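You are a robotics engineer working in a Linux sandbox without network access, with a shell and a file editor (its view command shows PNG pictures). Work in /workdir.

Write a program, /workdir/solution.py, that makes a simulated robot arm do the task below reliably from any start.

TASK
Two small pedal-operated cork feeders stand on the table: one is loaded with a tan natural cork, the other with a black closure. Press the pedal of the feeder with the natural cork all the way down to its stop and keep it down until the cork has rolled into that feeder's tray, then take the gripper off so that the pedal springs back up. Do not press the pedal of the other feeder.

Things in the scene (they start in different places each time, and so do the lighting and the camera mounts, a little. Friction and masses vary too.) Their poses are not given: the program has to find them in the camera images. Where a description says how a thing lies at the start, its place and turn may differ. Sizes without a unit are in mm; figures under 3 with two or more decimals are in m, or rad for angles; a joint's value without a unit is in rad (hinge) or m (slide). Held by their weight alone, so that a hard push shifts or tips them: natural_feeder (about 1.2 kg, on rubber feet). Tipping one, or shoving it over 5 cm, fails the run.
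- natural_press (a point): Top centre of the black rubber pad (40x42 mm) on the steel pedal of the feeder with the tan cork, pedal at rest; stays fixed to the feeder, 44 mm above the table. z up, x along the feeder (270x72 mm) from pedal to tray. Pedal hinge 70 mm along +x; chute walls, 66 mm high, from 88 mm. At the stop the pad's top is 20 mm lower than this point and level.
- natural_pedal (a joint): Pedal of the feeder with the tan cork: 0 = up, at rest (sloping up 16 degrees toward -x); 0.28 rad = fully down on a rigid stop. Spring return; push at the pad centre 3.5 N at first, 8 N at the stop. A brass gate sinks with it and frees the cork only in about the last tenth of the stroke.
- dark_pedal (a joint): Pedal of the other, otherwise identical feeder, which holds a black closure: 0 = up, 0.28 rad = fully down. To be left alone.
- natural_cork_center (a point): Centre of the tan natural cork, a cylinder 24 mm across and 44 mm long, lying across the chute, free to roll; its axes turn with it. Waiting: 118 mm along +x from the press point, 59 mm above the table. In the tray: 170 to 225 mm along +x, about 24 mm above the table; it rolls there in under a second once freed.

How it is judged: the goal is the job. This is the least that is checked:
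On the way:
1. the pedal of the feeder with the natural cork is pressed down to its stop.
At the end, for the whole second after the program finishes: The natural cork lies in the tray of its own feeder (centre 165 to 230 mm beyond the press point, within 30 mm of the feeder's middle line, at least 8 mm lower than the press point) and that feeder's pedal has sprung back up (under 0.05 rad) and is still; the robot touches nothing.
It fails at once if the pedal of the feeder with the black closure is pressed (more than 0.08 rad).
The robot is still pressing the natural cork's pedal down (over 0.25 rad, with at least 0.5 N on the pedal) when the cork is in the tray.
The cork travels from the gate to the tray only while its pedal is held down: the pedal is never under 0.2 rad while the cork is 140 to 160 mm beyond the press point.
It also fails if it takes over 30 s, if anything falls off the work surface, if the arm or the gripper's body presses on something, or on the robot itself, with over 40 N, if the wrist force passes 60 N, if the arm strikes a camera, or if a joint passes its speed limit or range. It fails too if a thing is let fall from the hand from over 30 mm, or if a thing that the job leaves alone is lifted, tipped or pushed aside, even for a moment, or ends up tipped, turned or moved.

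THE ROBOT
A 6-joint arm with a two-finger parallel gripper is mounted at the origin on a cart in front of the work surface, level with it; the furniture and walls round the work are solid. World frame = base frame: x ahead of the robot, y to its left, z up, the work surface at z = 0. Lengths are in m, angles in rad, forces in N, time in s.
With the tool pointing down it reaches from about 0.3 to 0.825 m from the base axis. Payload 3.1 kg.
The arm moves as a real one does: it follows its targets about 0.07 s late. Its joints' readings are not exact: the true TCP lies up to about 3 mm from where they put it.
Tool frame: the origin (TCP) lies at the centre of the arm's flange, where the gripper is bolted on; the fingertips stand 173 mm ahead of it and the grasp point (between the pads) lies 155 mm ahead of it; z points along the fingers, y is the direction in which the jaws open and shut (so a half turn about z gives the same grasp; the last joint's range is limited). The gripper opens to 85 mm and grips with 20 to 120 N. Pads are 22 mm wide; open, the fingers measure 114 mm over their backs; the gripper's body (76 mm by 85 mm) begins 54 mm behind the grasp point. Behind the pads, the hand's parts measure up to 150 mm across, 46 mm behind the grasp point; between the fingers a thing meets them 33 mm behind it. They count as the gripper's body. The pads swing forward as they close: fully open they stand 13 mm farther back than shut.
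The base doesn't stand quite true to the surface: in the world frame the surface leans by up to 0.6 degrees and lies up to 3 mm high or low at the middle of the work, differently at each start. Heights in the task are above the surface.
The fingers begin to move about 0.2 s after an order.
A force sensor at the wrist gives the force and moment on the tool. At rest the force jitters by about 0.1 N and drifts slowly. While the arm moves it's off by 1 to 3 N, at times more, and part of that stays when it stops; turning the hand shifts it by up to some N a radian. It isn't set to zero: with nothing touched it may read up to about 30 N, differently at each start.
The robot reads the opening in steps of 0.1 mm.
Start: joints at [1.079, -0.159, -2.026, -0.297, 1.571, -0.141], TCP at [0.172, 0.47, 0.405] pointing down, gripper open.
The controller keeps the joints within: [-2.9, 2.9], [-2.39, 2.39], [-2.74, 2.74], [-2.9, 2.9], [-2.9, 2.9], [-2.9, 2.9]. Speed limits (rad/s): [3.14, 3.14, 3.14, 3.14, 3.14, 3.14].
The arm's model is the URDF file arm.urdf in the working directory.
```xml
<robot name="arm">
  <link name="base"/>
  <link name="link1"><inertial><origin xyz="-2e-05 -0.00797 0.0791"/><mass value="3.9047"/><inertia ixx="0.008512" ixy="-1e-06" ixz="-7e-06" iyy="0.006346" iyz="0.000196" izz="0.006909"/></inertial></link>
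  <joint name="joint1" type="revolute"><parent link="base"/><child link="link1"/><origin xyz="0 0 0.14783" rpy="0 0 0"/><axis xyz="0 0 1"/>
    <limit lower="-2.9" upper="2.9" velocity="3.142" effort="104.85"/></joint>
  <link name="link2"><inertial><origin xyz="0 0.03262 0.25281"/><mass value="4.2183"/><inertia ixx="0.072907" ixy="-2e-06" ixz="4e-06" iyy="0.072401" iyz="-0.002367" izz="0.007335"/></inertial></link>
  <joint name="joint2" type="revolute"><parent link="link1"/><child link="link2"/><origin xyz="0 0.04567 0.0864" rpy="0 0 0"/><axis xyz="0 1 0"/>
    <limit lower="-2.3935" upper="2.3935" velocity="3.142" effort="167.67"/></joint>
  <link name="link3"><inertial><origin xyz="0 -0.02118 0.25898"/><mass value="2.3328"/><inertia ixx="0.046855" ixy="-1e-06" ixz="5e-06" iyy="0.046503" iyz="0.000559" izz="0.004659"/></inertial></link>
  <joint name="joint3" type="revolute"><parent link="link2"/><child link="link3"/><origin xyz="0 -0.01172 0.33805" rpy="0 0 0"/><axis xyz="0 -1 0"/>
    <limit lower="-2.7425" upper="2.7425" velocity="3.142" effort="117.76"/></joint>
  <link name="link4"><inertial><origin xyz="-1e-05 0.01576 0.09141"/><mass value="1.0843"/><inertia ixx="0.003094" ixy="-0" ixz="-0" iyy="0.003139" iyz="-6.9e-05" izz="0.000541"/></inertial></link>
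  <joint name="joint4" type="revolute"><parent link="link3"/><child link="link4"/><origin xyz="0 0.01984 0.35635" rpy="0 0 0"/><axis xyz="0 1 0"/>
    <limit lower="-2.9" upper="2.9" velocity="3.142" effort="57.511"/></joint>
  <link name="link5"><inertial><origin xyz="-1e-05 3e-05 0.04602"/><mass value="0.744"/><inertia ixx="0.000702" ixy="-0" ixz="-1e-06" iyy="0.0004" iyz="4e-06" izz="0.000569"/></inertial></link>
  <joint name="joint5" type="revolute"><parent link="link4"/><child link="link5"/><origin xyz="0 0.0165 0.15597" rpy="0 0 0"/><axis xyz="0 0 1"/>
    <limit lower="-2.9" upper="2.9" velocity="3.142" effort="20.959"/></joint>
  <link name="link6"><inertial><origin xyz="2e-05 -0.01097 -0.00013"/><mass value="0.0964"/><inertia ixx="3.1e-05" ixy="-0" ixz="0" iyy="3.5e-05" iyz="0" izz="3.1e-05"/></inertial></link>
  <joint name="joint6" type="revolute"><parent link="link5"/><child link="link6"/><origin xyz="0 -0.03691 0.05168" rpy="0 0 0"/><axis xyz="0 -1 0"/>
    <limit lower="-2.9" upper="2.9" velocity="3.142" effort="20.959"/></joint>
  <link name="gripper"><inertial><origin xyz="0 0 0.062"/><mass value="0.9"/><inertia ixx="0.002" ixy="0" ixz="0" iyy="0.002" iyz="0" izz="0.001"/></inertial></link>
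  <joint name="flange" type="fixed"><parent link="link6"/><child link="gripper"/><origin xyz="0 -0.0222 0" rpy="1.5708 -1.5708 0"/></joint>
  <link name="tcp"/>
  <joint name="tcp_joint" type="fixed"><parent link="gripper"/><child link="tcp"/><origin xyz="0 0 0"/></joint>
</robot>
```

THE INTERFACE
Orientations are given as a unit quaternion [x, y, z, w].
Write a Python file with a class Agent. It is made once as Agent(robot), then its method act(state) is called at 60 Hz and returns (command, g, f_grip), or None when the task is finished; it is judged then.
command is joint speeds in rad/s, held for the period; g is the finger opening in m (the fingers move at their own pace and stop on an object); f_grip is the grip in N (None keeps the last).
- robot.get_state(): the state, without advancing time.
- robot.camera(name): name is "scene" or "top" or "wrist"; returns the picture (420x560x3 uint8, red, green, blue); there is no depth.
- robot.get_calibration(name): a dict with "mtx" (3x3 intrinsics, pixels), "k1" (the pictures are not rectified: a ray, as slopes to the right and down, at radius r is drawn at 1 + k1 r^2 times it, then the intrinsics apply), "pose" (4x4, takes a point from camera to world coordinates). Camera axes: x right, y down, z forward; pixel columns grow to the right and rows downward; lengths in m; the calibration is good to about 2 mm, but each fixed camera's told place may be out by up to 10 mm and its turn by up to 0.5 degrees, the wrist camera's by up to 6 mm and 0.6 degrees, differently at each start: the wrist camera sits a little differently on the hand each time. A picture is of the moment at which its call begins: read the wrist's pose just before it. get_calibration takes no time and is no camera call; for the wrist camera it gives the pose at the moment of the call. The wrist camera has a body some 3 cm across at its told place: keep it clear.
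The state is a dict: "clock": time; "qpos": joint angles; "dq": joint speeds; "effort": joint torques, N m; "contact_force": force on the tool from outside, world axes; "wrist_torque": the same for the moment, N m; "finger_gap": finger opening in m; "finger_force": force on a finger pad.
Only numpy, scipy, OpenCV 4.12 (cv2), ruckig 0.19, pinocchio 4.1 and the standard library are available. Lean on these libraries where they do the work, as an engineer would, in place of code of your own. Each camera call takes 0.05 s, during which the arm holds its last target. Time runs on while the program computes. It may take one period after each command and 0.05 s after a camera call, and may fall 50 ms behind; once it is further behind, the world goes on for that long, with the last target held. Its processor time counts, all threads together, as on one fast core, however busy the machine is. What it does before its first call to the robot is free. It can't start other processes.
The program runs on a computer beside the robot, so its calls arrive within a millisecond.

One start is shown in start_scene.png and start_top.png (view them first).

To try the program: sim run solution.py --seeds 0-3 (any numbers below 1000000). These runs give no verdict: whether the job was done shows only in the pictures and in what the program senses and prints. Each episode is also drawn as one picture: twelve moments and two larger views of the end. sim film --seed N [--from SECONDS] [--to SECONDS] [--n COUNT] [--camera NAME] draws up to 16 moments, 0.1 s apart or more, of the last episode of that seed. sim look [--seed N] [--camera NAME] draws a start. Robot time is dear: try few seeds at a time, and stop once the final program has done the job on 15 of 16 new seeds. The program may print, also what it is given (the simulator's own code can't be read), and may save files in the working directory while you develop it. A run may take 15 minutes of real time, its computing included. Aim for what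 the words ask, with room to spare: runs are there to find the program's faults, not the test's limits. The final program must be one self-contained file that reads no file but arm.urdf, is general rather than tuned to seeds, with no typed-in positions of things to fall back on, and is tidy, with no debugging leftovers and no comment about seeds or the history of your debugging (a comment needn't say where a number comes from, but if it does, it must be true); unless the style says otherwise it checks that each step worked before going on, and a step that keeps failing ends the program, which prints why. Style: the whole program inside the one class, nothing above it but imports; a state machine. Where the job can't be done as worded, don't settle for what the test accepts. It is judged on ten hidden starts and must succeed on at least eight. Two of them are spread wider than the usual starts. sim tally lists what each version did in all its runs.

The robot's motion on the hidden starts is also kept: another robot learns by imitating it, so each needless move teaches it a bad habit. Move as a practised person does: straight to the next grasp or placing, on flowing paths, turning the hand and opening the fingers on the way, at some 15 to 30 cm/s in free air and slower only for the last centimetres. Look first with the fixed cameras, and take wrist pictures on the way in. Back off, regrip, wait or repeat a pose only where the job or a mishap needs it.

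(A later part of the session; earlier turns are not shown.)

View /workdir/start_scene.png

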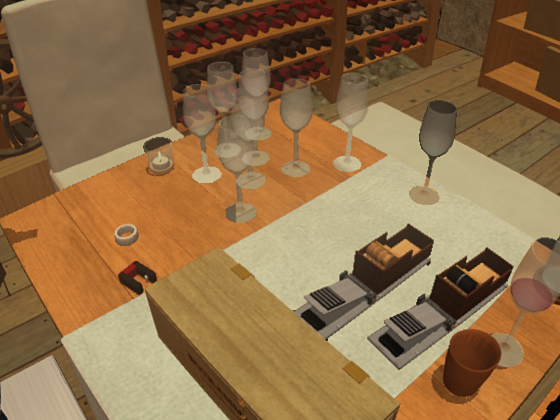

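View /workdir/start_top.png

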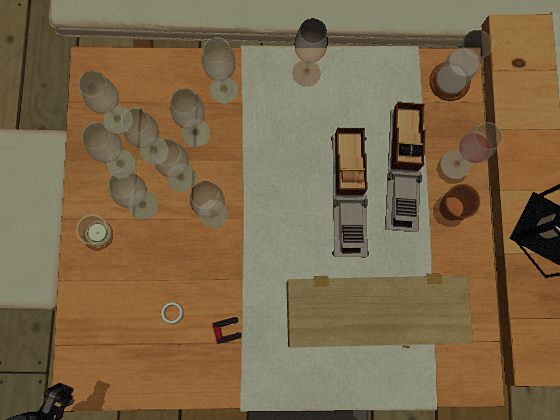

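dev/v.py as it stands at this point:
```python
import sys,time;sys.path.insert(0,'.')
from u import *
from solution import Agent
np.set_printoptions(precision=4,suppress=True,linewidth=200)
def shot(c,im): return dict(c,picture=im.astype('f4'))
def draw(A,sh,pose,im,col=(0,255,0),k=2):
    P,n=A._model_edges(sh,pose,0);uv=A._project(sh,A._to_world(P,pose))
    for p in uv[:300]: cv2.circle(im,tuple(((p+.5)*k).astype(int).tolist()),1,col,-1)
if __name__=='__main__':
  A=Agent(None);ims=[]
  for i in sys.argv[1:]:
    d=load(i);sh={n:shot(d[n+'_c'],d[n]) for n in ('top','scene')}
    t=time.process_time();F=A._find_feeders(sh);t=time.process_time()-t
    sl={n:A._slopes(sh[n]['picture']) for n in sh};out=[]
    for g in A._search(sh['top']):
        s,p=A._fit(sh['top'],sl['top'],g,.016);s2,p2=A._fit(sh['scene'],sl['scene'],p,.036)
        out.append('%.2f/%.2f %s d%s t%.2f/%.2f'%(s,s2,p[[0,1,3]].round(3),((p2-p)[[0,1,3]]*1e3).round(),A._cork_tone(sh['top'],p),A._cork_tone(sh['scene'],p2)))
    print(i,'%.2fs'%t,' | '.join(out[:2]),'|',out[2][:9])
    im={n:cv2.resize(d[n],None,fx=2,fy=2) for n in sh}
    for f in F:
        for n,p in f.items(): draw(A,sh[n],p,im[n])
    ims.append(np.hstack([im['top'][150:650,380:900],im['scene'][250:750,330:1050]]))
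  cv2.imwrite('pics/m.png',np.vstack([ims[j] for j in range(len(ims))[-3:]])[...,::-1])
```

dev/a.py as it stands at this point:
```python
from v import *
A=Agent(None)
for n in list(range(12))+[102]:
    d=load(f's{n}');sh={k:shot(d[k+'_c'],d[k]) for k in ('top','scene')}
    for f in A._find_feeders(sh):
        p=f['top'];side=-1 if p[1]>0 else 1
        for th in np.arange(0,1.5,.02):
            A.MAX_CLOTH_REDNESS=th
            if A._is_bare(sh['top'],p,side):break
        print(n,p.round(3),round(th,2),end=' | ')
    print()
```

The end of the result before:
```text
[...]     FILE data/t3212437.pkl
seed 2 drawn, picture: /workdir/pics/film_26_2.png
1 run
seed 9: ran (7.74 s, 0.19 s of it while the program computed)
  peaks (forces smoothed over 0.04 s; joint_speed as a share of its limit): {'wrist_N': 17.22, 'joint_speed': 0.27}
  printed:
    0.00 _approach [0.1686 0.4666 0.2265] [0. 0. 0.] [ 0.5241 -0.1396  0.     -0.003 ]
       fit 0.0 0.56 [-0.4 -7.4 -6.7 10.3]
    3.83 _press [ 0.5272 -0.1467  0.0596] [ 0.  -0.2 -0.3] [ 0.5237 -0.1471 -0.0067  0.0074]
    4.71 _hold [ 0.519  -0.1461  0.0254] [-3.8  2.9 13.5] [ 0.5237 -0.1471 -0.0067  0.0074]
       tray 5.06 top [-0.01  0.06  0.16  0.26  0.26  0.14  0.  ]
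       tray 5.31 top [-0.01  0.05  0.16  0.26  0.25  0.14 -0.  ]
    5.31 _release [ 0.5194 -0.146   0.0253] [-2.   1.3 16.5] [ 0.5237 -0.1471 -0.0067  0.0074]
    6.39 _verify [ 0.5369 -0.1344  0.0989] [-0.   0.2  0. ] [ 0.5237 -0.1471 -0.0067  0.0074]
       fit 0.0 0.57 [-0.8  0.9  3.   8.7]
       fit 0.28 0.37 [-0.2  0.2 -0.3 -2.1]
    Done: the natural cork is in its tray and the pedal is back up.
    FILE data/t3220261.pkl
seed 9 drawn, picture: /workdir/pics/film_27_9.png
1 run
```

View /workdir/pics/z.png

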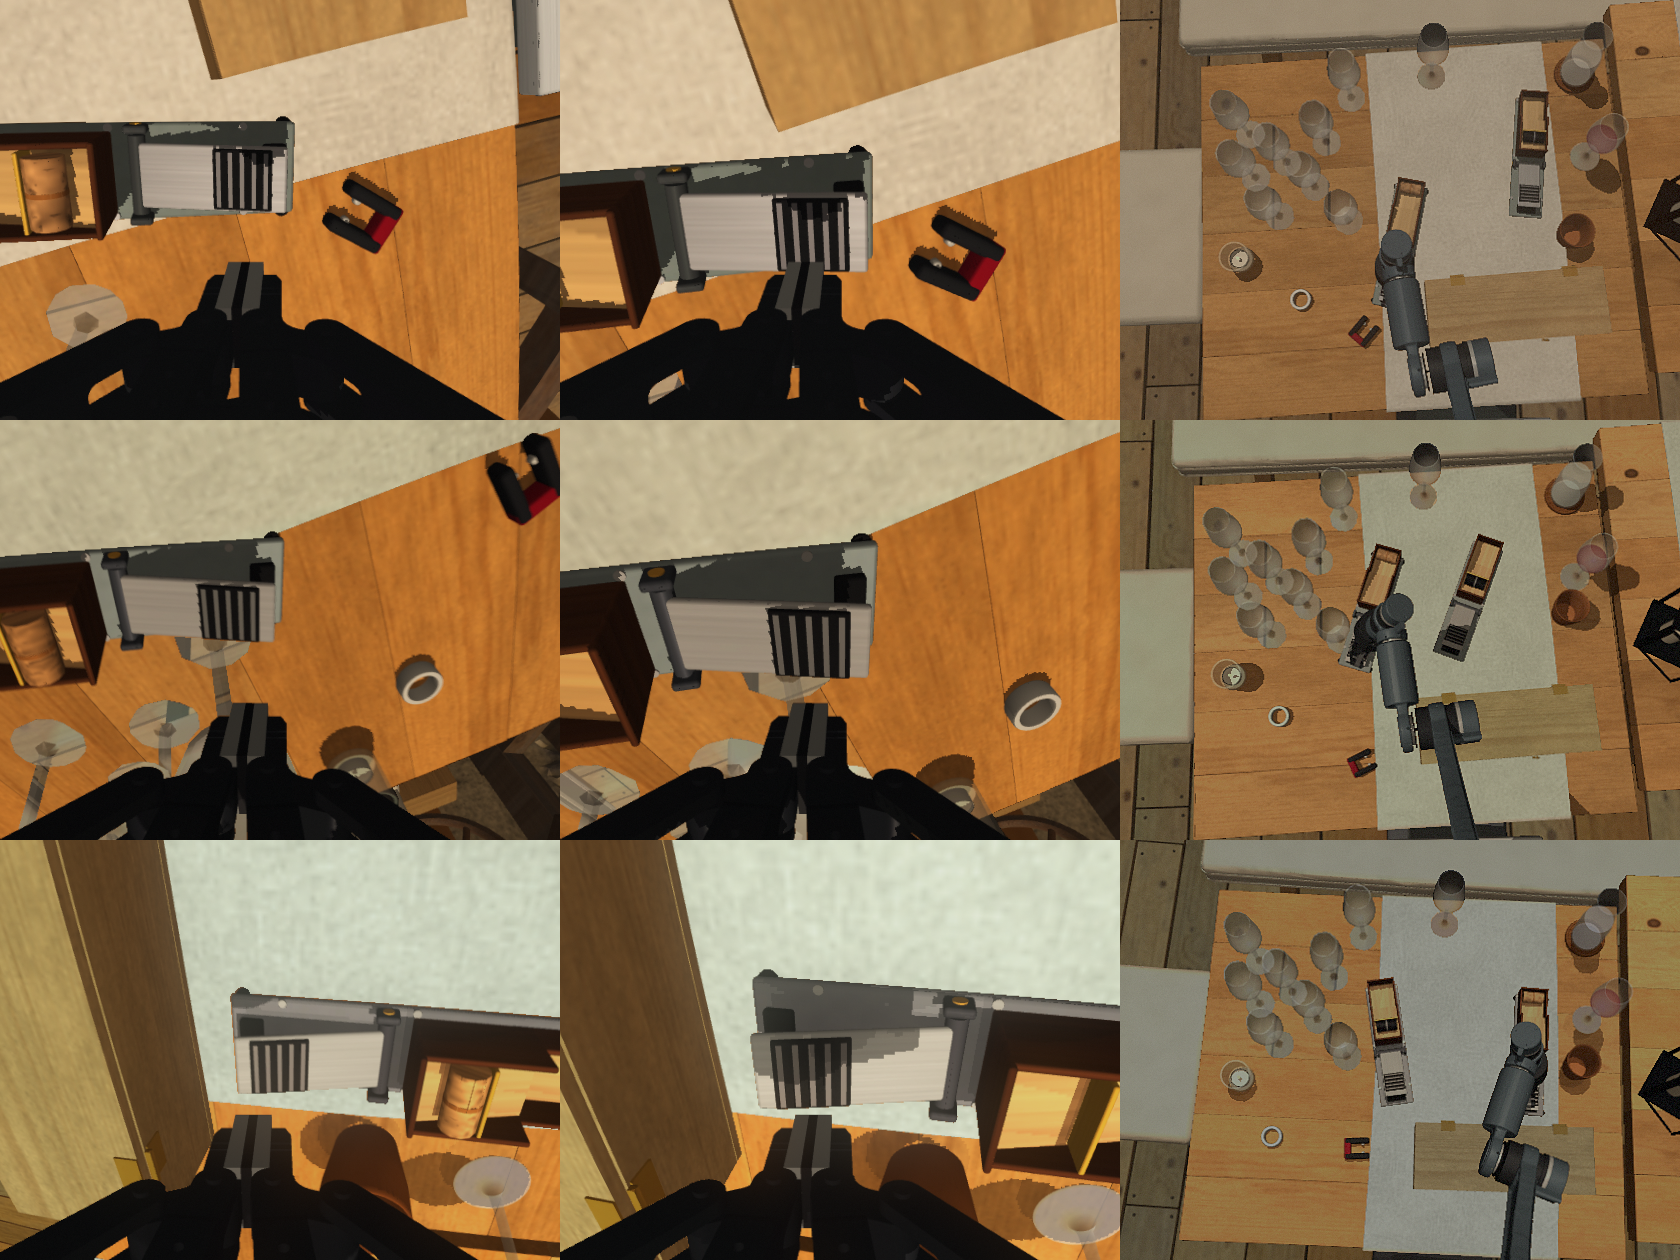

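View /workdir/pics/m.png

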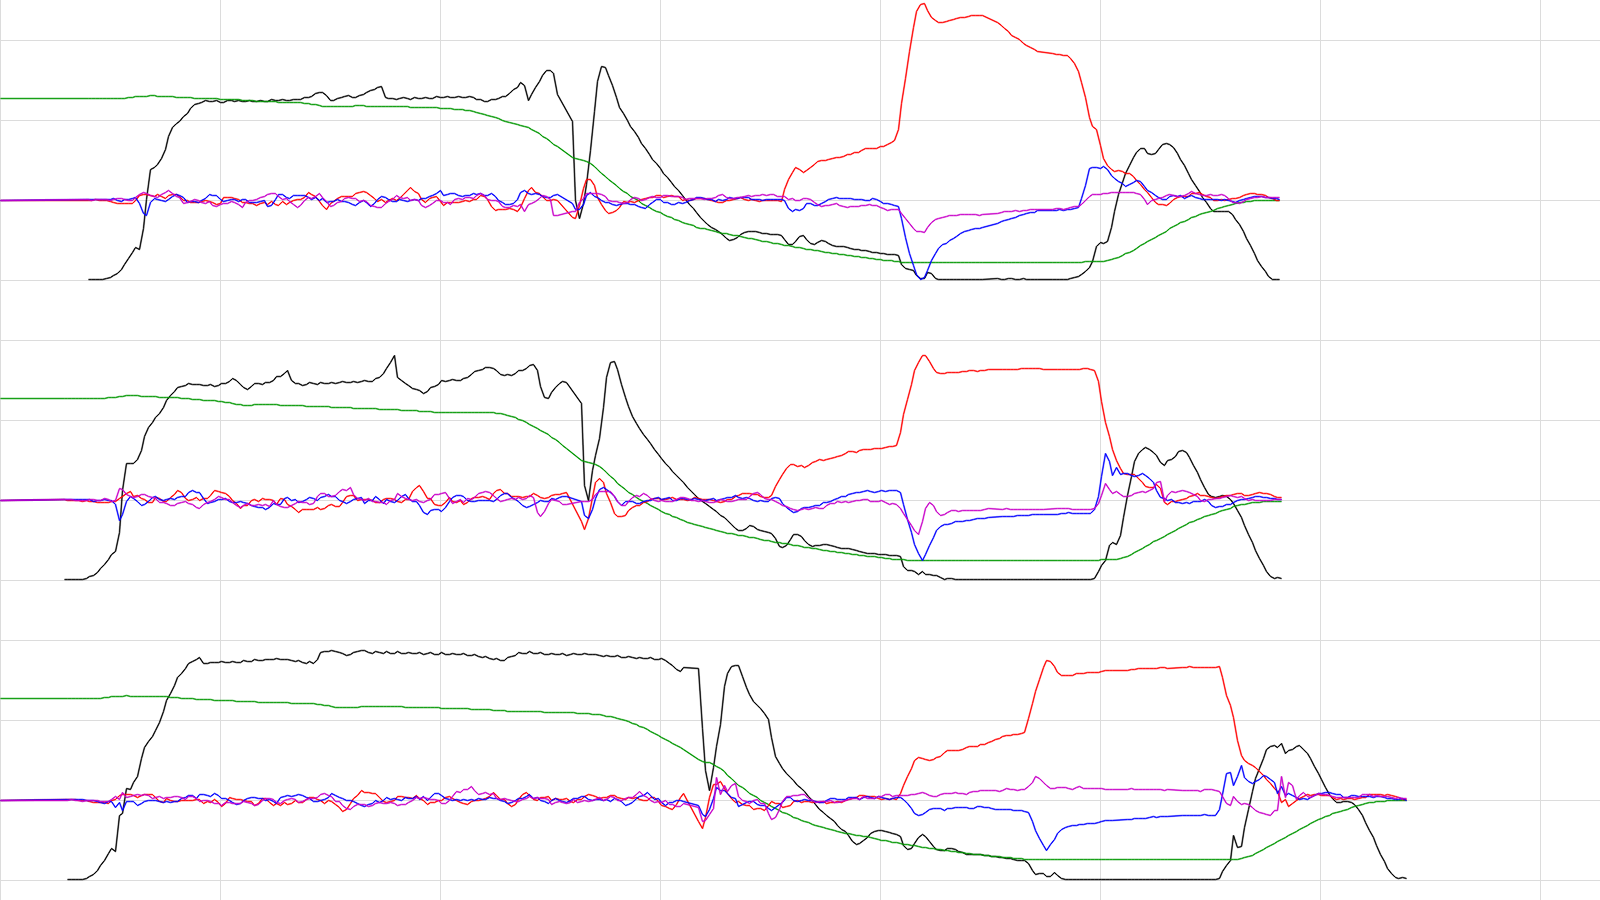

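```bash
cd /workdir; cat > dev/a.py <<'E'
from v import *
A=Agent(None)
L=load('r2')['log'];print(L[(L[:,0]>2.8)&(L[:,0]<4.3)][::5,:13])
for n in ('r102','r2','r9'):
    d=load(n);P=[p for p in d['pics'] if p['cam']=='wrist']
    for p in P:
        s=shot(p['c'],p['im']);sl=A._slopes(s['picture'],2.)
        print(n,[[round(float(A._fit(s,sl,d['feeder'],.006,a,r,True)[0]),2) for a in (0,.28)] for r in (False,True)],[A._fit(s,sl,d['feeder'],.006,0,r,f)[1] for r,f in ((0,1),(1,1),(0,0))])
E
python dev/a.py; sim film --seed 2 --from 3.3 --to 4.8 --n 4 --camera wrist;  sim film --seed 102 --from 3.3 --to 4.8 --n 4 --camera wrist
```

```text
[[ 2.8083  0.5561  0.1855  0.1209 -0.2446 -0.234  -2.0697  0.0595  0.2624 -1.9178 -0.5151  1.9312  1.9586]
 [ 2.8917  0.5557  0.1909  0.1036 -0.4968  0.579  -0.6634  0.069   0.2975 -1.9331 -0.568   1.9313  1.9705]
 [ 2.975   0.5548  0.1969  0.0903  0.1922 -0.0498  0.15    0.0792  0.326  -1.9457 -0.6139  1.9324  1.982 ]
 [ 3.0583  0.5537  0.2023  0.0794 -0.0817 -0.1751  0.2556  0.0885  0.3502 -1.9551 -0.6518  1.933   1.992 ]
 [ 3.1417  0.5528  0.2071  0.0706  0.0545 -0.1133  0.1202  0.0969  0.3709 -1.9613 -0.682   1.9334  1.9999]
 [ 3.225   0.5522  0.2117  0.0639  0.1061 -0.2612  0.0475  0.1043  0.3882 -1.9647 -0.7054  1.9355  2.0067]
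 [ 3.3083  0.5514  0.2158  0.0586  0.2993 -0.2256  0.0614  0.1108  0.402  -1.9664 -0.7221  1.9375  2.0116]
 [ 3.3917  0.55    0.2191  0.0546  0.255   0.0637  0.8305  0.1163  0.4111 -1.97   -0.736   1.9389  2.0142]
 [ 3.475   0.5482  0.2202  0.0498 -0.1988  0.2429  0.348   0.1182  0.4193 -1.9764 -0.7499  1.9398  2.0158]
 [ 3.5583  0.5471  0.2206  0.0458 -0.4606 -0.6403  3.1546  0.1187  0.4268 -1.9824 -0.7645  1.9408  2.0173]
 [ 3.6417  0.5457  0.221   0.0417 -1.1167 -1.1957  4.2739  0.1194  0.4344 -1.9882 -0.7782  1.9416  2.0185]
 [ 3.725   0.5447  0.2213  0.0382 -0.6931 -1.0096  5.0411  0.1201  0.4414 -1.9931 -0.791   1.9421  2.0196]
 [ 3.8083  0.5438  0.2216  0.0348  0.198  -0.2115  5.4545  0.1205  0.4483 -1.9972 -0.8026  1.9425  2.0205]
 [ 3.8917  0.5432  0.2218  0.0316  0.9098 -0.0775  5.9859  0.1208  0.4551 -2.0005 -0.8131  1.943   2.0212]
 [ 3.975   0.5427  0.222   0.0288  0.985  -0.1418  6.4504  0.1212  0.4614 -2.003  -0.8226  1.9431  2.0216]
 [ 4.0583  0.5424  0.2221  0.0262  1.212  -0.4766  6.6778  0.1214  0.4675 -2.0049 -0.8312  1.9433  2.022 ]
 [ 4.1417  0.5428  0.2223  0.0248 -4.015  -3.2094 14.3813  0.1206  0.4724 -2.0061 -0.8394  1.9464  2.0225]
 [ 4.225   0.5433  0.2222  0.0246 -5.6738 -0.3653 17.2909  0.1173  0.4744 -2.0071 -0.843   1.954   2.026 ]]
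r102 [[0.61, 0.56], [0.66, 0.54]] [array([ 0.4247,  0.1561, -0.0092, -0.2172]), array([ 0.4246,  0.1558, -0.0092, -0.2141]), array([ 0.4247,  0.1563, -0.0082, -0.2216])]
r102 [[0.56, 0.44], [0.64, 0.4]] [array([ 0.4251,  0.1566, -0.0109, -0.2152]), array([ 0.425 ,  0.1571, -0.0109, -0.2194]), array([ 0.4239,  0.1559, -0.0082, -0.2172])]
r2 [[0.53, 0.41], [0.58, 0.42]] [array([ 0.55  ,  0.2153, -0.008 , -0.3167]), array([ 0.5492,  0.2146, -0.0057, -0.316 ]), array([ 0.5499,  0.2147, -0.0071, -0.3143])]
r2 [[0.53, 0.44], [0.63, 0.41]] [array([ 0.5507,  0.2154, -0.0063, -0.3184]), array([ 0.5492,  0.2147, -0.0038, -0.3219]), array([ 0.5509,  0.2157, -0.0071, -0.3181])]
r9 [[0.52, 0.42], [0.55, 0.43]] [array([ 0.5242, -0.1488, -0.0101,  0.0084]), array([ 0.5232, -0.1466, -0.0053,  0.0101]), array([ 0.5241, -0.1472, -0.0067,  0.0079])]
r9 [[0.52, 0.45], [0.57, 0.37]] [array([ 0.5239, -0.1482, -0.0083,  0.0162]), array([ 0.5229, -0.1462, -0.0037,  0.0161]), array([ 0.5235, -0.1477, -0.0067,  0.0175])]
picture: /workdir/pics/part_0_2.png
picture: /workdir/pics/part_1_102.png
```

View /workdir/pics/part_0_2.png

View /workdir/pics/part_1_102.png

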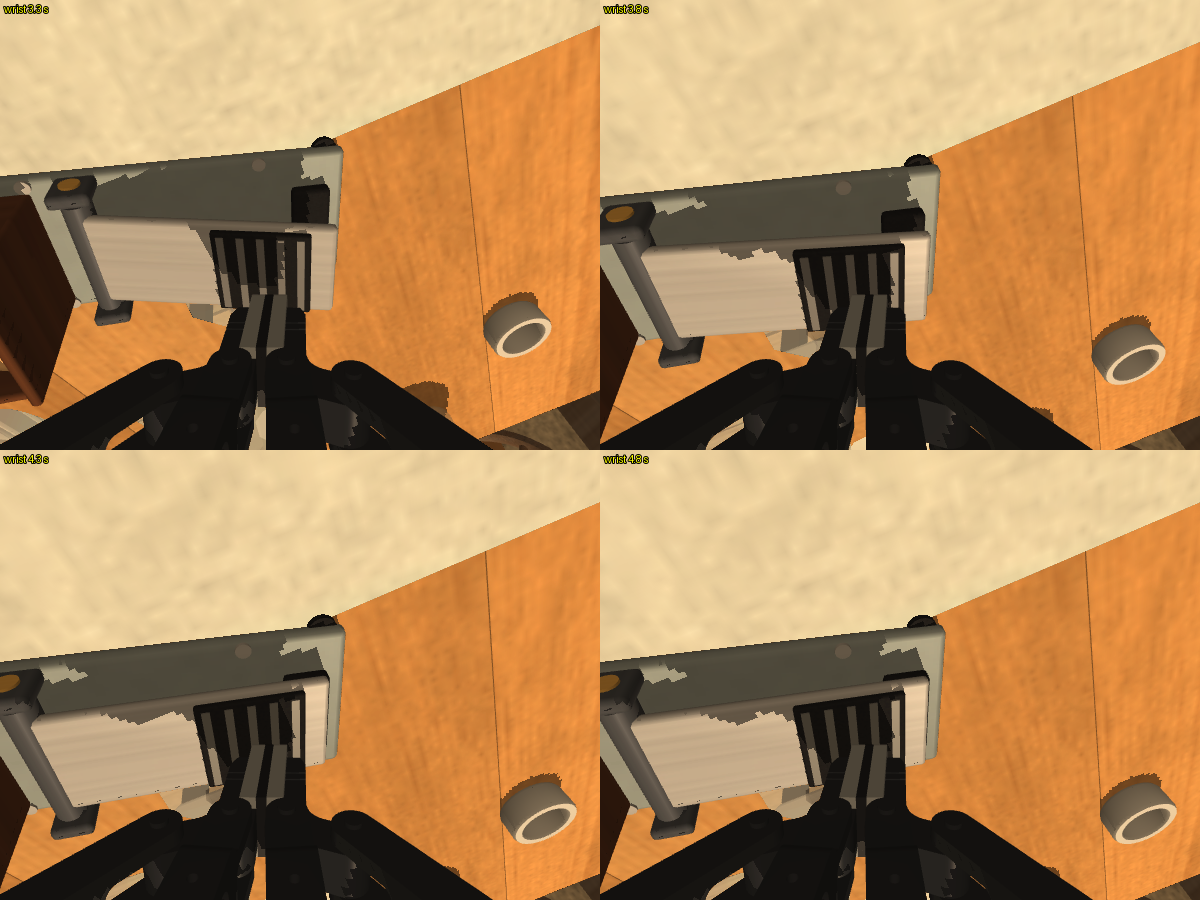

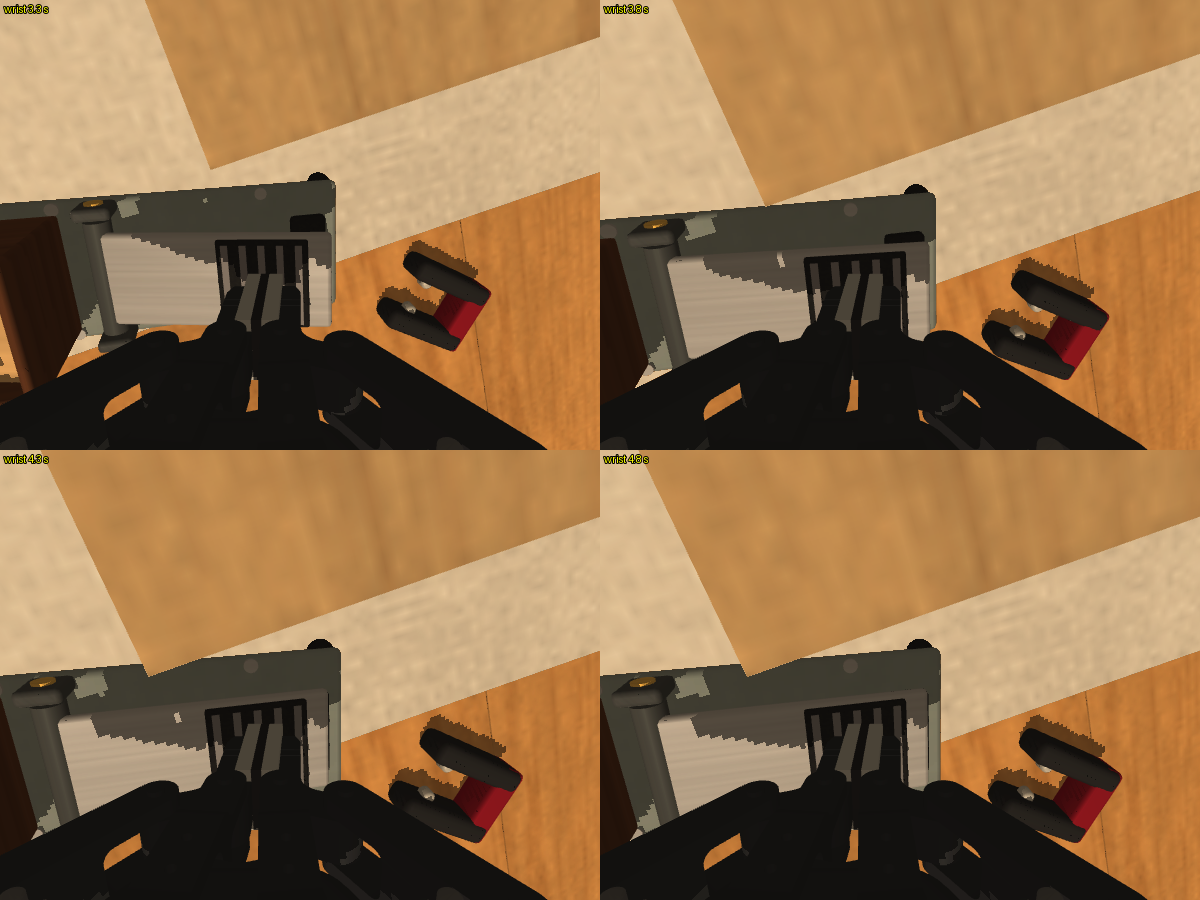

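```bash
cd /workdir; cat solution.py; awk 'length>120' solution.py
```

```text
import cv2
import numpy as np
import pinocchio as pin
from ruckig import InputParameter, Ruckig, Trajectory
from scipy.optimize import minimize


class Agent:
    """Presses the pedal of the feeder that holds the natural cork.

    States: look -> approach -> press -> hold -> release -> verify. A mishap
    leads through release and verify to a new approach, ATTEMPTS times at most.

    A feeder's pose is (x, y, z, heading) of the table point under its press
    point. The feeder's frame stands there, with x toward the tray and z up.
    """

    DT = 1 / 60
    ATTEMPTS = 3

    # The feeder (m, rad).
    PAD_HEIGHT = 0.044
    STOP_HEIGHT = 0.024
    HINGE = np.array([0.070, 0.0, 0.018])
    STROKE = 0.28
    CORK_AT_GATE = np.array([0.118, 0.0, 0.059])
    CORK_IN_TRAY_X = np.arange(0.185, 0.216, 0.005)
    CORK_IN_TRAY_Z = 0.024
    CORK_RADIUS = 0.012

    # Its parts as boxes: x, y and z ranges in mm, colour, and whether the part
    # swings with the pedal (those are given lying level, on the stop).
    STEEL, IRON, DARK_IRON, RUBBER = (150, 142, 132), (98, 95, 92), (75, 75, 70), (30, 30, 28)
    WALL, FLOOR, TABLE = (55, 26, 14), (180, 135, 75), (165, 155, 125)
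    PARTS = [
        ((-44, 228), (-36, 36), (2, 8), IRON, False),
        ((-38, -20), (-18, 18), (8, 15), RUBBER, False),
        ((68, 77), (-29, 29), (13, 23), DARK_IRON, False),
        ((62, 79), (29, 35), (8, 27), DARK_IRON, False),
        ((62, 79), (-35, -29), (8, 27), DARK_IRON, False),
        ((88, 92), (-30, 30), (8, 66), WALL, False),
        ((88, 165), (26, 30), (8, 66), WALL, False),
        ((88, 165), (-30, -26), (8, 66), WALL, False),
        ((165, 228), (26, 30), (8, 46), WALL, False),
        ((165, 228), (-30, -26), (8, 46), WALL, False),
        ((224, 228), (-30, 30), (8, 46), WALL, False),
        ((92, 130), (-26, 26), (8, 49), FLOOR, False),
        ((130, 167), (-26, 26), (8, 41), FLOOR, False),
        ((167, 224), (-26, 26), (8, 13), FLOOR, False),
        ((-32, 68), (-22, 22), (18, 22), STEEL, True),
        ((-24, 16), (-21, 21), (22, 24), RUBBER, True),
    ]
    # The pad's ribs repeat, so they are drawn only once the feeder's pose is known.
    RIBS = [((x, x + 3), (-19, 19), (24, 24.2), (125, 120, 112), True) for x in range(-22, 14, 8)]

    # Vision.
    MAP_STEP = 0.004            # m per cell of the map searched for feeders
    MAP_CELLS = 240
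    MAP_CENTRE = np.array([0.62, 0.0])
    TEMPLATE_ORIGIN = np.array([0.044, 0.044])  # the press point, from the template's first cell
    MIN_FIT = 0.45              # least edge agreement (0..1) that counts as a feeder
    MIN_WRIST_FIT = 0.3         # the same close up, where the hand casts shadows
    WRIST_BLUR = 2.0            # px
    MIN_CORK_CONTRAST = 1.5     # least brightness ratio of natural cork to black closure
    MIN_REDDENING = 0.04        # least rise of log(red / blue) that a cork gives the tray
    MAX_CLOTH_REDNESS = 0.3     # most by which the cloth's log(red / blue) passes the pedal's

    # Motion (m, s, rad).
    FINGERTIP = 0.173
    FINGERS_DOWN = np.diag([1.0, -1.0, -1.0])
    SERVO_LAG = 0.085
    TRACKING_GAIN = 3.0
    MAX_JOINT_SPEED = 2.4
    TURN_SPEED = 2.3
    CRUISE_SPEED = 0.28
    TOUCH_SPEED = 0.05
    FORWARD_LEAN = 0.22
    MAX_SIDE_LEAN = 0.3
    HOVER = 0.17                # the corner of the way in, back along the fingers from the pad
    PICTURE_DISTANCE = 0.10     # path left when the wrist picture is taken
    STANDOFF = 0.012            # height over the pad at which force control takes over
    RETREAT = 0.05              # how far the fingertips withdraw from the risen pad

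    # Forces (N).
    BUMP_FORCE = 15.0
    STOP_FORCE = 13.0
    HOLD_FORCE = 16.0
    GRIP_FORCE = 60.0

    def __init__(self, robot):
        cv2.setNumThreads(1)
        self.robot = robot
        self.model = pin.buildModelFromUrdf("arm.urdf")
        self.data = self.model.createData()
        self.tcp = self.model.getFrameId("tcp")
        self.template = self._plan_view()
        self.state = self._look
        self.clock = self.entered = 0.0
        self.failures, self.trouble = 0, ""
        self.raw_force = self.tare = None
        self.views = {}         # fixed camera: (the feeder's pose by it, the empty tray's redness)
        self.reached_stop = self.delivered = False

    def act(self, state):
        self.clock = state["clock"]
        self._sense(state)
        twist = self.state()
        if twist is None:
            return None
        speeds = np.linalg.solve(self.jacobian, twist)
        speeds /= max(1.0, np.abs(speeds).max() / self.MAX_JOINT_SPEED)
        return speeds, 0.0, self.GRIP_FORCE

    # ------------------------------------------------------------------ states
    # Each returns the fingertips' twist for this period, or None to finish.

    def _look(self):
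        """Find both feeders with the fixed cameras and pick the natural cork's."""
        shots = {name: self._shoot(name) for name in ("top", "scene")}
        feeders = self._find_feeders(shots)
        if len(feeders) < 2:
            return self._look_again("the fixed cameras do not show two feeders")
        tones = [np.mean([self._cork_tone(shots[name], pose) for name, pose in poses.items()])
                 for poses in feeders]
        if abs(tones[0] - tones[1]) < np.log(self.MIN_CORK_CONTRAST):
            return self._look_again("the natural cork cannot be told from the black closure")
        poses = feeders[int(np.argmax(tones))]
        self.views = {name: (pose, self._tray_redness(shots[name], pose)) for name, pose in poses.items()}
        self.feeder = np.mean(list(poses.values()), axis=0)
        self.attitude = self._pressing_attitude(shots["top"], poses["top"])
        return self._begin_approach()

    def _approach(self):
        """Sweep over to the pad, shutting the fingers; a wrist picture trims the aim."""
        if np.linalg.norm(self.force) > self.BUMP_FORCE:
            return self._back_off("the hand met something on the way to the pedal")
        self.tare += 0.06 * self.force
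        if not self.aimed and self.lengths[-1] - self.travelled < self.PICTURE_DISTANCE:
            self.aimed = True
            if not self._aim() and len(self.views) < 2:
                return self._back_off("no second camera confirms where the pedal is")
        if self.path_time < self.timing.duration:
            return self._follow_path()
        if self.gap > 0.005:
            return self._back_off("the fingers did not shut")
        return self._enter(self._press)

    def _press(self):
        """Push along the pedal's arc, slowing as the spring stiffens, until the stop."""
        above_stop = self.tip[2] - self.STOP_HEIGHT
        if self.force[2] > self.STOP_FORCE:
            if above_stop > 0.013:
                return self._back_off("the fingers were blocked above the pedal's stop")
            self.reached_stop = True
            self.sightings = 0
            self.next_look = self.clock + 0.35
            return self._enter(self._hold)
        if above_stop < -0.012 or self.clock - self.entered > 4.0:
            return self._back_off("the pedal's stop was not felt")
        return self._push(np.clip(0.005 * (self.STOP_FORCE - self.force[2]), 0.015, self.TOUCH_SPEED))

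    def _hold(self):
        """Keep the pedal on its stop until two looks running show the cork in the tray."""
        if self.clock >= self.next_look:
            self.sightings = self.sightings + 1 if self._cork_in_tray() else 0
            self.next_look = self.clock + 0.25
            if self.sightings == 2:
                self.delivered = True
                return self._begin_release()
        if self.clock - self.entered > 2.0:
            return self._back_off("the cork was not seen in the tray")
        return self._push(np.clip(0.0005 * (self.HOLD_FORCE - self.force[2]), -0.005, 0.005))

    def _release(self):
        """Let the pedal rise under the fingers, then draw clear of it."""
        if self.path_time < self.timing.duration + self.SERVO_LAG:
            return self._follow_path()
        return self._enter(self._verify)

    def _verify(self):
        """Finish if the cork is delivered and the pedal is up; otherwise try again."""
        self.delivered = self.delivered or (self.reached_stop and self._cork_in_tray())
        if not self.delivered:
            if self.failures >= self.ATTEMPTS:
                return self._finish(f"Gave up: {self.trouble}.")
            return self._begin_approach()
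        if self._pedal_is_up():
            return self._finish("Done: the natural cork is in its tray and the pedal is back up.")
        if self.clock - self.entered > 1.0:
            return self._finish("Gave up: the cork is in its tray, but the pedal was not seen to rise.")
        return np.zeros(6)

    # ------------------------------------------------------------- transitions

    def _enter(self, state):
        self.state, self.entered = state, self.clock
        return state()

    def _begin_approach(self):
        """Come in along the fingers' axis, or go straight down if already over the pad."""
        pad, axis = np.array([*self.feeder[:2], self.PAD_HEIGHT]), self.attitude[:, 2]
        waypoints = [pad + self.STANDOFF * self._arc_direction(self.PAD_HEIGHT)]
        if np.linalg.norm(np.cross(self.tip - pad, axis)) > 0.07:
            waypoints.insert(0, pad - self.HOVER * axis)
        self._plan_path(waypoints, self.attitude, self.TOUCH_SPEED)
        self.aimed = False
        return self._enter(self._approach)

    def _begin_release(self):
        rise = max(self.PAD_HEIGHT + 0.005 - self.tip[2], 0.005)
        risen = self.tip + rise * self._arc_direction(self.tip[2] + rise / 2)
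        self._plan_path([risen, risen - self.RETREAT * self.rotation[:, 2]], self.rotation, 0.0)
        return self._enter(self._release)

    def _note_failure(self, trouble):
        self.failures += 1
        self.trouble = trouble
        print(f"Attempt {self.failures} failed: {trouble}.")

    def _look_again(self, trouble):
        self._note_failure(trouble)
        return np.zeros(6) if self.failures < self.ATTEMPTS else self._finish(f"Gave up: {trouble}.")

    def _back_off(self, trouble):
        self._note_failure(trouble)
        return self._begin_release()

    @staticmethod
    def _finish(message):
        print(message)
        return None

    # ------------------------------------------------------------------ motion

    def _sense(self, state):
        """Update the fingertips' pose and Jacobian, and the smoothed, tared force."""
        q = np.asarray(state["qpos"], float)
        self.jacobian = pin.computeFrameJacobian(self.model, self.data, q, self.tcp, pin.LOCAL_WORLD_ALIGNED)
        pin.framesForwardKinematics(self.model, self.data, q)
        flange = self.data.oMf[self.tcp]
        self.rotation = flange.rotation.copy()
        lever = self.FINGERTIP * self.rotation[:, 2]
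        self.tip = flange.translation + lever
        self.jacobian[:3] -= pin.skew(lever) @ self.jacobian[3:]
        self.gap = state["finger_gap"]
        reading = np.array(state["contact_force"], float)
        if self.tare is None:
            self.raw_force, self.tare = reading.copy(), reading.copy()
        self.raw_force += 0.6 * (reading - self.raw_force)
        self.force = self.raw_force - self.tare

    def _pressing_attitude(self, shot, pose):
        """Keep the hand over the feeder's own footprint: jaws along the feeder, leaning
        toward its tray, camera toward the middle of the table. Where that side is bare,
        lean over it too, away from the things that stand along the table's edges."""
        inward = -1.0 if self.feeder[1] > 0 else 1.0
        lean = min(1.5 * abs(self.feeder[1]), self.MAX_SIDE_LEAN) if self._is_bare(shot, pose, inward) else 0.0
        bearing = np.arctan2(self.feeder[1], self.feeder[0])
        heading = np.clip(self.feeder[3], bearing - 1.0, bearing + 1.0)  # within the last joint's range
        return (pin.rpy.rpyToMatrix(-inward * lean, self.FORWARD_LEAN, heading)
                @ pin.rpy.rpyToMatrix(0.0, 0.0, inward * np.pi / 2) @ self.FINGERS_DOWN)

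    def _plan_path(self, waypoints, attitude, end_speed):
        """Plan from here to the last waypoint, rounding the corner at the first."""
        corner, goal = waypoints[0], waypoints[-1]
        legs = np.array([self.tip - corner, goal - corner])
        spans = np.maximum(np.linalg.norm(legs, axis=1), 1e-9)
        entry, leave = corner + legs * (np.minimum(0.8 * spans, 0.14) / spans)[:, None]
        u = np.linspace(0.0, 1.0, 200)[:, None]
        bend = (1 - u) ** 2 * entry + 2 * u * (1 - u) * corner + u ** 2 * leave
        self.points = np.vstack([self.tip, bend, goal])
        self.lengths = np.r_[0.0, np.cumsum(np.linalg.norm(np.diff(self.points, axis=0), axis=1))]

        # The hand's angles are blended as they stand, so that its turn never goes round the back.
        self.first_angles = pin.rpy.matrixToRpy(self.rotation @ self.FINGERS_DOWN)
        self.turn = pin.rpy.matrixToRpy(attitude @ self.FINGERS_DOWN) - self.first_angles
        self.turn_length = 0.85 * self.lengths[-1]
        peak_turn_per_metre = max(1.5 * abs(self.turn[2]) / self.turn_length, 1e-6)

        request = InputParameter(1)
        request.target_position, request.target_velocity = [self.lengths[-1]], [end_speed]
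        request.max_velocity = [max(min(self.CRUISE_SPEED, self.TURN_SPEED / peak_turn_per_metre), end_speed)]
        request.max_acceleration, request.min_acceleration, request.max_jerk = [0.7], [-0.35], [4.0]
        self.timing = Trajectory(1)
        Ruckig(1).calculate(request, self.timing)

        self.trim, self.trim_from = np.zeros(3), 0.0
        self.path_time = self.travelled = 0.0
        self.ordered = self.expected = np.r_[self.tip, self.first_angles]
        self.last_step = self.clock

    @staticmethod
    def _ease(value, start, end):
        u = np.clip((value - start) / max(end - start, 1e-6), 0.0, 1.0)
        return u * u * (3 - 2 * u)

    @staticmethod
    def _displacement(start, end):
        """Shift and rotation vector between two hand poses (position, roll, pitch, yaw)."""
        return np.r_[end[:3] - start[:3], pin.log3(pin.rpy.rpyToMatrix(end[3:]) @ pin.rpy.rpyToMatrix(start[3:]).T)]

    def _follow_path(self):
        """Step along the path, correcting against where the lagging arm should be by now."""
        catch_up = min((self.clock - self.last_step) / self.SERVO_LAG, 1.0)
        self.expected = self.expected + catch_up * (self.ordered - self.expected)
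        self.last_step = self.clock
        error = self._displacement(np.r_[self.tip, pin.rpy.matrixToRpy(self.rotation @ self.FINGERS_DOWN)],
                                   self.expected)

        self.path_time += self.DT
        self.travelled = self.timing.at_time(min(self.path_time, self.timing.duration))[0][0]
        position = np.array([np.interp(self.travelled, self.lengths, axis) for axis in self.points.T])
        position += self.trim * self._ease(self.travelled, self.trim_from, self.lengths[-1])
        angles = self.first_angles + self.turn * self._ease(self.travelled, 0.0, self.turn_length)
        previous, self.ordered = self.ordered, np.r_[position, angles]
        return self._displacement(previous, self.ordered) / self.DT + self.TRACKING_GAIN * error

    def _arc_direction(self, height):
        """The pad's travel per unit of rise as it swings about the hinge."""
        slope = np.clip((height - self.HINGE[2]) / self.HINGE[0], 0.1, 0.35)
        return self._to_world([slope, 0.0, 1.0], [0.0, 0.0, 0.0, self.feeder[3]])

    def _push(self, speed):
        """Move down the pad's arc, giving way to sideways drag."""
        velocity = -speed * self._arc_direction(self.tip[2])
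        drag = self.force[:2] - np.clip(self.force[:2], -1.5, 1.5)
        velocity[:2] += np.clip(0.001 * drag, -0.005, 0.005)
        return np.r_[velocity, 0.0, 0.0, 0.0]

    # ------------------------------------------------------- vision: questions

    def _find_feeders(self, shots):
        """The two best feeders, each as {camera: its pose by that camera}."""
        slopes = {name: self._slopes(shot["picture"]) for name, shot in shots.items()}
        fits = [self._fit(shots["top"], slopes["top"], guess, 0.016) for guess in self._search(shots["top"])]
        feeders = []
        for score, pose in sorted(fits, key=lambda fit: -fit[0])[:2]:
            if score > self.MIN_FIT:
                feeders.append({"top": pose})
                score, pose = self._fit(shots["scene"], slopes["scene"], pose, 0.036)
                if score > self.MIN_FIT:
                    feeders[-1]["scene"] = pose
        return feeders

    def _cork_tone(self, shot, pose):
        """Log brightness of whatever waits at the gate."""
        colours = self._cork_colours(shot, pose, self.CORK_AT_GATE[None])
        return np.log(np.median(colours.mean(axis=-1)) + 4.0)

    def _is_bare(self, shot, pose, side):
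        """Whether only cloth shows on one side of the pedal, along the lines of sight through
        the space a leaning hand takes: wood and clay are far redder than cloth and steel."""
        def redness(xs, ys, z):
            points = np.array([[(x, y, z) for x in xs] for y in ys])
            colours = self._sample(shot, shot["picture"], self._to_world(points, pose)) + 4.0
            return np.log(colours[..., 0] / colours[..., 2])

        steel = np.median(redness(np.linspace(0.03, 0.06, 7), np.linspace(-0.015, 0.015, 7), 0.03))
        beside = redness(np.linspace(-0.05, 0.08, 27), side * np.linspace(0.055, 0.135, 17), 0.11)
        return np.percentile(beside, 98) - steel < self.MAX_CLOTH_REDNESS

    def _tray_redness(self, shot, pose):
        """log(red / blue) at places along the tray: cork is redder than the tray's wood."""
        centres = np.array([(x, 0.0, self.CORK_IN_TRAY_Z) for x in self.CORK_IN_TRAY_X])
        colours = self._cork_colours(shot, pose, centres).mean(axis=1) + 4.0
        return np.log(colours[:, 0] / colours[:, 2])

    def _cork_in_tray(self):
        return any((self._tray_redness(self._shoot(name), pose) - empty).max() > self.MIN_REDDENING
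                   for name, (pose, empty) in self.views.items())

    def _aim(self):
        """Locate the pad with the wrist camera and bend the rest of the path to it."""
        shot = self._shoot("wrist")
        slopes = self._slopes(shot["picture"], self.WRIST_BLUR)
        score, pose = self._fit(shot, slopes, self.feeder, 0.03, free_height=True)
        if score < self.MIN_WRIST_FIT:
            print("The wrist camera does not show the pedal clearly.")
            return False
        self.trim, self.trim_from = np.r_[pose[:2] - self.feeder[:2], 0.0], self.travelled
        self.feeder = pose
        return True

    def _pedal_is_up(self):
        """Whether the wrist picture shows the pedal at rest rather than on its stop."""
        shot = self._shoot("wrist")
        slopes = self._slopes(shot["picture"], self.WRIST_BLUR)
        up, down = (self._fit(shot, slopes, self.feeder, 0.006, pedal, ribs=True, free_height=True)[0]
                    for pedal in (0.0, self.STROKE))
        return up > max(down, self.MIN_WRIST_FIT)

    # ----------------------------------------------------------- vision: tools

    def _shoot(self, name):
        shot = dict(self.robot.get_calibration(name))
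        shot["picture"] = self.robot.camera(name).astype(np.float32)
        return shot

    @staticmethod
    def _to_world(points, pose):
        return np.asarray(points) @ pin.rpy.rpyToMatrix(0.0, 0.0, pose[3]).T + pose[:3]

    @staticmethod
    def _project(shot, points):
        local = (points - shot["pose"][:3, 3]) @ shot["pose"][:3, :3]
        x, y = local[..., 0] / local[..., 2], local[..., 1] / local[..., 2]
        stretch, matrix = 1 + shot["k1"] * (x * x + y * y), shot["mtx"]
        return np.stack([matrix[0, 0] * x * stretch + matrix[0, 2],
                         matrix[1, 1] * y * stretch + matrix[1, 2]], axis=-1).astype(np.float32)

    def _sample(self, shot, image, points):
        """The image's values where a 2-D array of world points appears."""
        return cv2.remap(image, self._project(shot, points), None, cv2.INTER_LINEAR)

    def _cork_colours(self, shot, pose, centres):
        """Colours on the upper, camera-facing side of a cork at each centre."""
        sight = shot["pose"][:3, 3] - self._to_world(centres[0], pose)
        facing = sight / np.linalg.norm(sight) + [0.0, 0.0, 1.0]
        patch = np.array([(x, y, 0.0) for x in (-0.004, 0.0, 0.004) for y in np.linspace(-0.016, 0.016, 12)])
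        points = self._to_world(centres[:, None] + patch, pose) + self.CORK_RADIUS * facing / np.linalg.norm(facing)
        return self._sample(shot, shot["picture"], points)

    def _render(self, origins, rays, pedal=0.0, ribs=False):
        """Cast rays, given in the feeder's frame, at its parts: colours and distances."""
        colours = np.full(rays.shape, self.TABLE, np.float32)
        depth = np.full(rays.shape[:-1], np.inf, np.float32)
        swing = pin.rpy.rpyToMatrix(0.0, self.STROKE - pedal, 0.0)
        frames = {False: (origins, rays), True: ((origins - self.HINGE) @ swing + self.HINGE, rays @ swing)}
        frames = {key: [np.moveaxis(np.broadcast_to(a, rays.shape), -1, 0).astype(np.float32, order="C")
                        for a in (start, 1 / (direction + 1e-9))] for key, (start, direction) in frames.items()}
        for *ranges, colour, swings in self.PARTS + (self.RIBS if ribs else []):
            start, inverse = frames[swings]
            low, high = (np.float32(ranges).T[..., None, None] / 1000 - start) * inverse
            near, far = np.minimum(low, high).max(axis=0), np.maximum(low, high).min(axis=0)
            hit = (near < far) & (near < depth)
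            colours[hit], depth[hit] = colour, near[hit]
        return colours, depth

    @staticmethod
    def _gradient(colours, blur):
        """Gradient of log brightness, per pixel."""
        tone = cv2.GaussianBlur(np.log(cv2.transform(colours, np.ones((1, 3))) + 24.0), (0, 0), blur)
        return cv2.merge([cv2.Sobel(tone, cv2.CV_32F, 1, 0), cv2.Sobel(tone, cv2.CV_32F, 0, 1)]) / 8

    def _slopes(self, colours, blur=1.2):
        """The gradient levelled off, so that light and shadow matter little."""
        gradient = self._gradient(colours, blur)
        return gradient / np.sqrt(cv2.transform(gradient * gradient, np.ones((2, 2))) + 0.08 ** 2)

    def _plan_view(self):
        """The feeder's edges from above, as they would show on the table map."""
        x, y = np.meshgrid(np.arange(350) - 2, np.arange(115) - 2)  # five rays a cell each way
        aims = np.dstack([x, y, np.zeros_like(x)]) * self.MAP_STEP / 5
        aims += [*-self.TEMPLATE_ORIGIN, self.PAD_HEIGHT]
        rays = np.broadcast_to([0.2, 0.0, -1.0], aims.shape)
        colours, _ = self._render(aims - rays, rays)
        return self._slopes(cv2.resize(colours, None, fx=0.2, fy=0.2, interpolation=cv2.INTER_AREA), 0.8)

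    def _search(self, shot):
        """Rough poses of the three most feeder-like things on a map of the table."""
        middle = (self.MAP_CELLS - 1) / 2
        axis = (np.arange(self.MAP_CELLS) - middle) * self.MAP_STEP
        x, y = np.meshgrid(axis + self.MAP_CENTRE[0], axis + self.MAP_CENTRE[1])
        smooth = cv2.GaussianBlur(shot["picture"], (0, 0), 0.7)
        table = self._sample(shot, smooth, np.dstack([x, y, np.full_like(x, self.PAD_HEIGHT)]))
        slopes = self._slopes(table, 0.8)
        peaks = []
        for degrees in range(-90, 91, 5):
            turn = cv2.getRotationMatrix2D((middle, middle), degrees, 1.0)
            turned = cv2.transform(cv2.warpAffine(slopes, turn, x.shape), turn[:, :2])
            match = cv2.matchTemplate(turned, self.template, cv2.TM_CCORR)
            for _ in range(3):
                _, score, _, cell = cv2.minMaxLoc(match)
                cv2.circle(match, cell, 15, 0.0, -1)
                offset = (np.array(cell) - middle) * self.MAP_STEP + self.TEMPLATE_ORIGIN
                peaks.append((score, np.r_[offset @ turn[:, :2] + self.MAP_CENTRE, 0.0, np.radians(degrees)]))
        poses, gates = [], []
        for _, pose in sorted(peaks, key=lambda peak: -peak[0]):
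            gate = self._to_world(self.CORK_AT_GATE, pose)
            if all(np.linalg.norm(gate - other) > 0.06 for other in gates):
                poses.append(pose)
                gates.append(gate)
        return poses[:3]

    def _model_edges(self, shot, pose, pedal, ribs):
        """Edges the camera should see: points in the feeder's frame, and the
        directions in the picture in which brightness rises across them."""
        bounds = [(x, y, z) for x in (-0.05, 0.235) for y in (-0.042, 0.042) for z in (0.0, 0.07)]
        corners = self._project(shot, self._to_world(bounds, pose))
        size = shot["picture"].shape[1::-1]
        low, high = np.clip([corners.min(axis=0), corners.max(axis=0)], 0, size)
        step = max(1.0, np.sqrt(np.prod(high - low) / 11000))
        pixels = np.dstack(np.meshgrid(*(np.arange(a, b + step, step) for a, b in zip(low, high))))
        flat = cv2.undistortPoints(pixels.reshape(-1, 1, 2), shot["mtx"], np.array([shot["k1"], 0.0, 0.0, 0.0]))
        heading = pin.rpy.rpyToMatrix(0.0, 0.0, pose[3])
        rays = np.dstack([flat.reshape(pixels.shape), np.ones(pixels.shape[:2])]) @ shot["pose"][:3, :3].T @ heading
        origin = (shot["pose"][:3, 3] - pose[:3]) @ heading
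        colours, depth = self._render(origin, rays, pedal, ribs)
        gradient = self._gradient(colours, 0.8)
        strength = np.linalg.norm(gradient, axis=-1)
        nearest = cv2.erode(np.minimum(depth, 9.0), np.ones((3, 3), np.uint8))
        edge = (strength > 0.1) & (nearest < 9.0)
        points, normals = origin + rays[edge] * nearest[edge][:, None], gradient[edge] / strength[edge][:, None]
        keep = np.random.default_rng(0).permutation(len(points))[:450]
        return points[keep], normals[keep]

    def _fit(self, shot, slopes, guess, reach, pedal=0.0, ribs=False, free_height=False):
        """Fit the feeder's edges to a picture, within reach of a guess: (agreement, pose)."""
        points, normals = self._model_edges(shot, guess, pedal, ribs)
        if len(points) < 100:
            return 0.0, guess

        def agreement(world):
            return np.einsum("pek,ek->p", self._sample(shot, slopes, world), normals) / len(points)

        axis = np.arange(-reach, reach + 1e-6, 0.003)
        shifts = np.array([(x, y, 0.0) for x in axis for y in axis])
        best = shifts[np.argmax(agreement(self._to_world(points, guess) + shifts[:, None]))]
        start = guess + np.r_[best, 0.0]
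        units = np.diag([0.003, 0.003, 0.006, 0.025])[[0, 1, 2, 3] if free_height else [0, 1, 3]]
        count = len(units)
        result = minimize(lambda p: -agreement(self._to_world(points, start + p @ units)[None])[0],
                          np.zeros(count), method="Nelder-Mead",
                          options={"initial_simplex": np.eye(count + 1, count), "xatol": 0.05, "maxfev": 120})
        return -result.fun, start + result.x @ units
```

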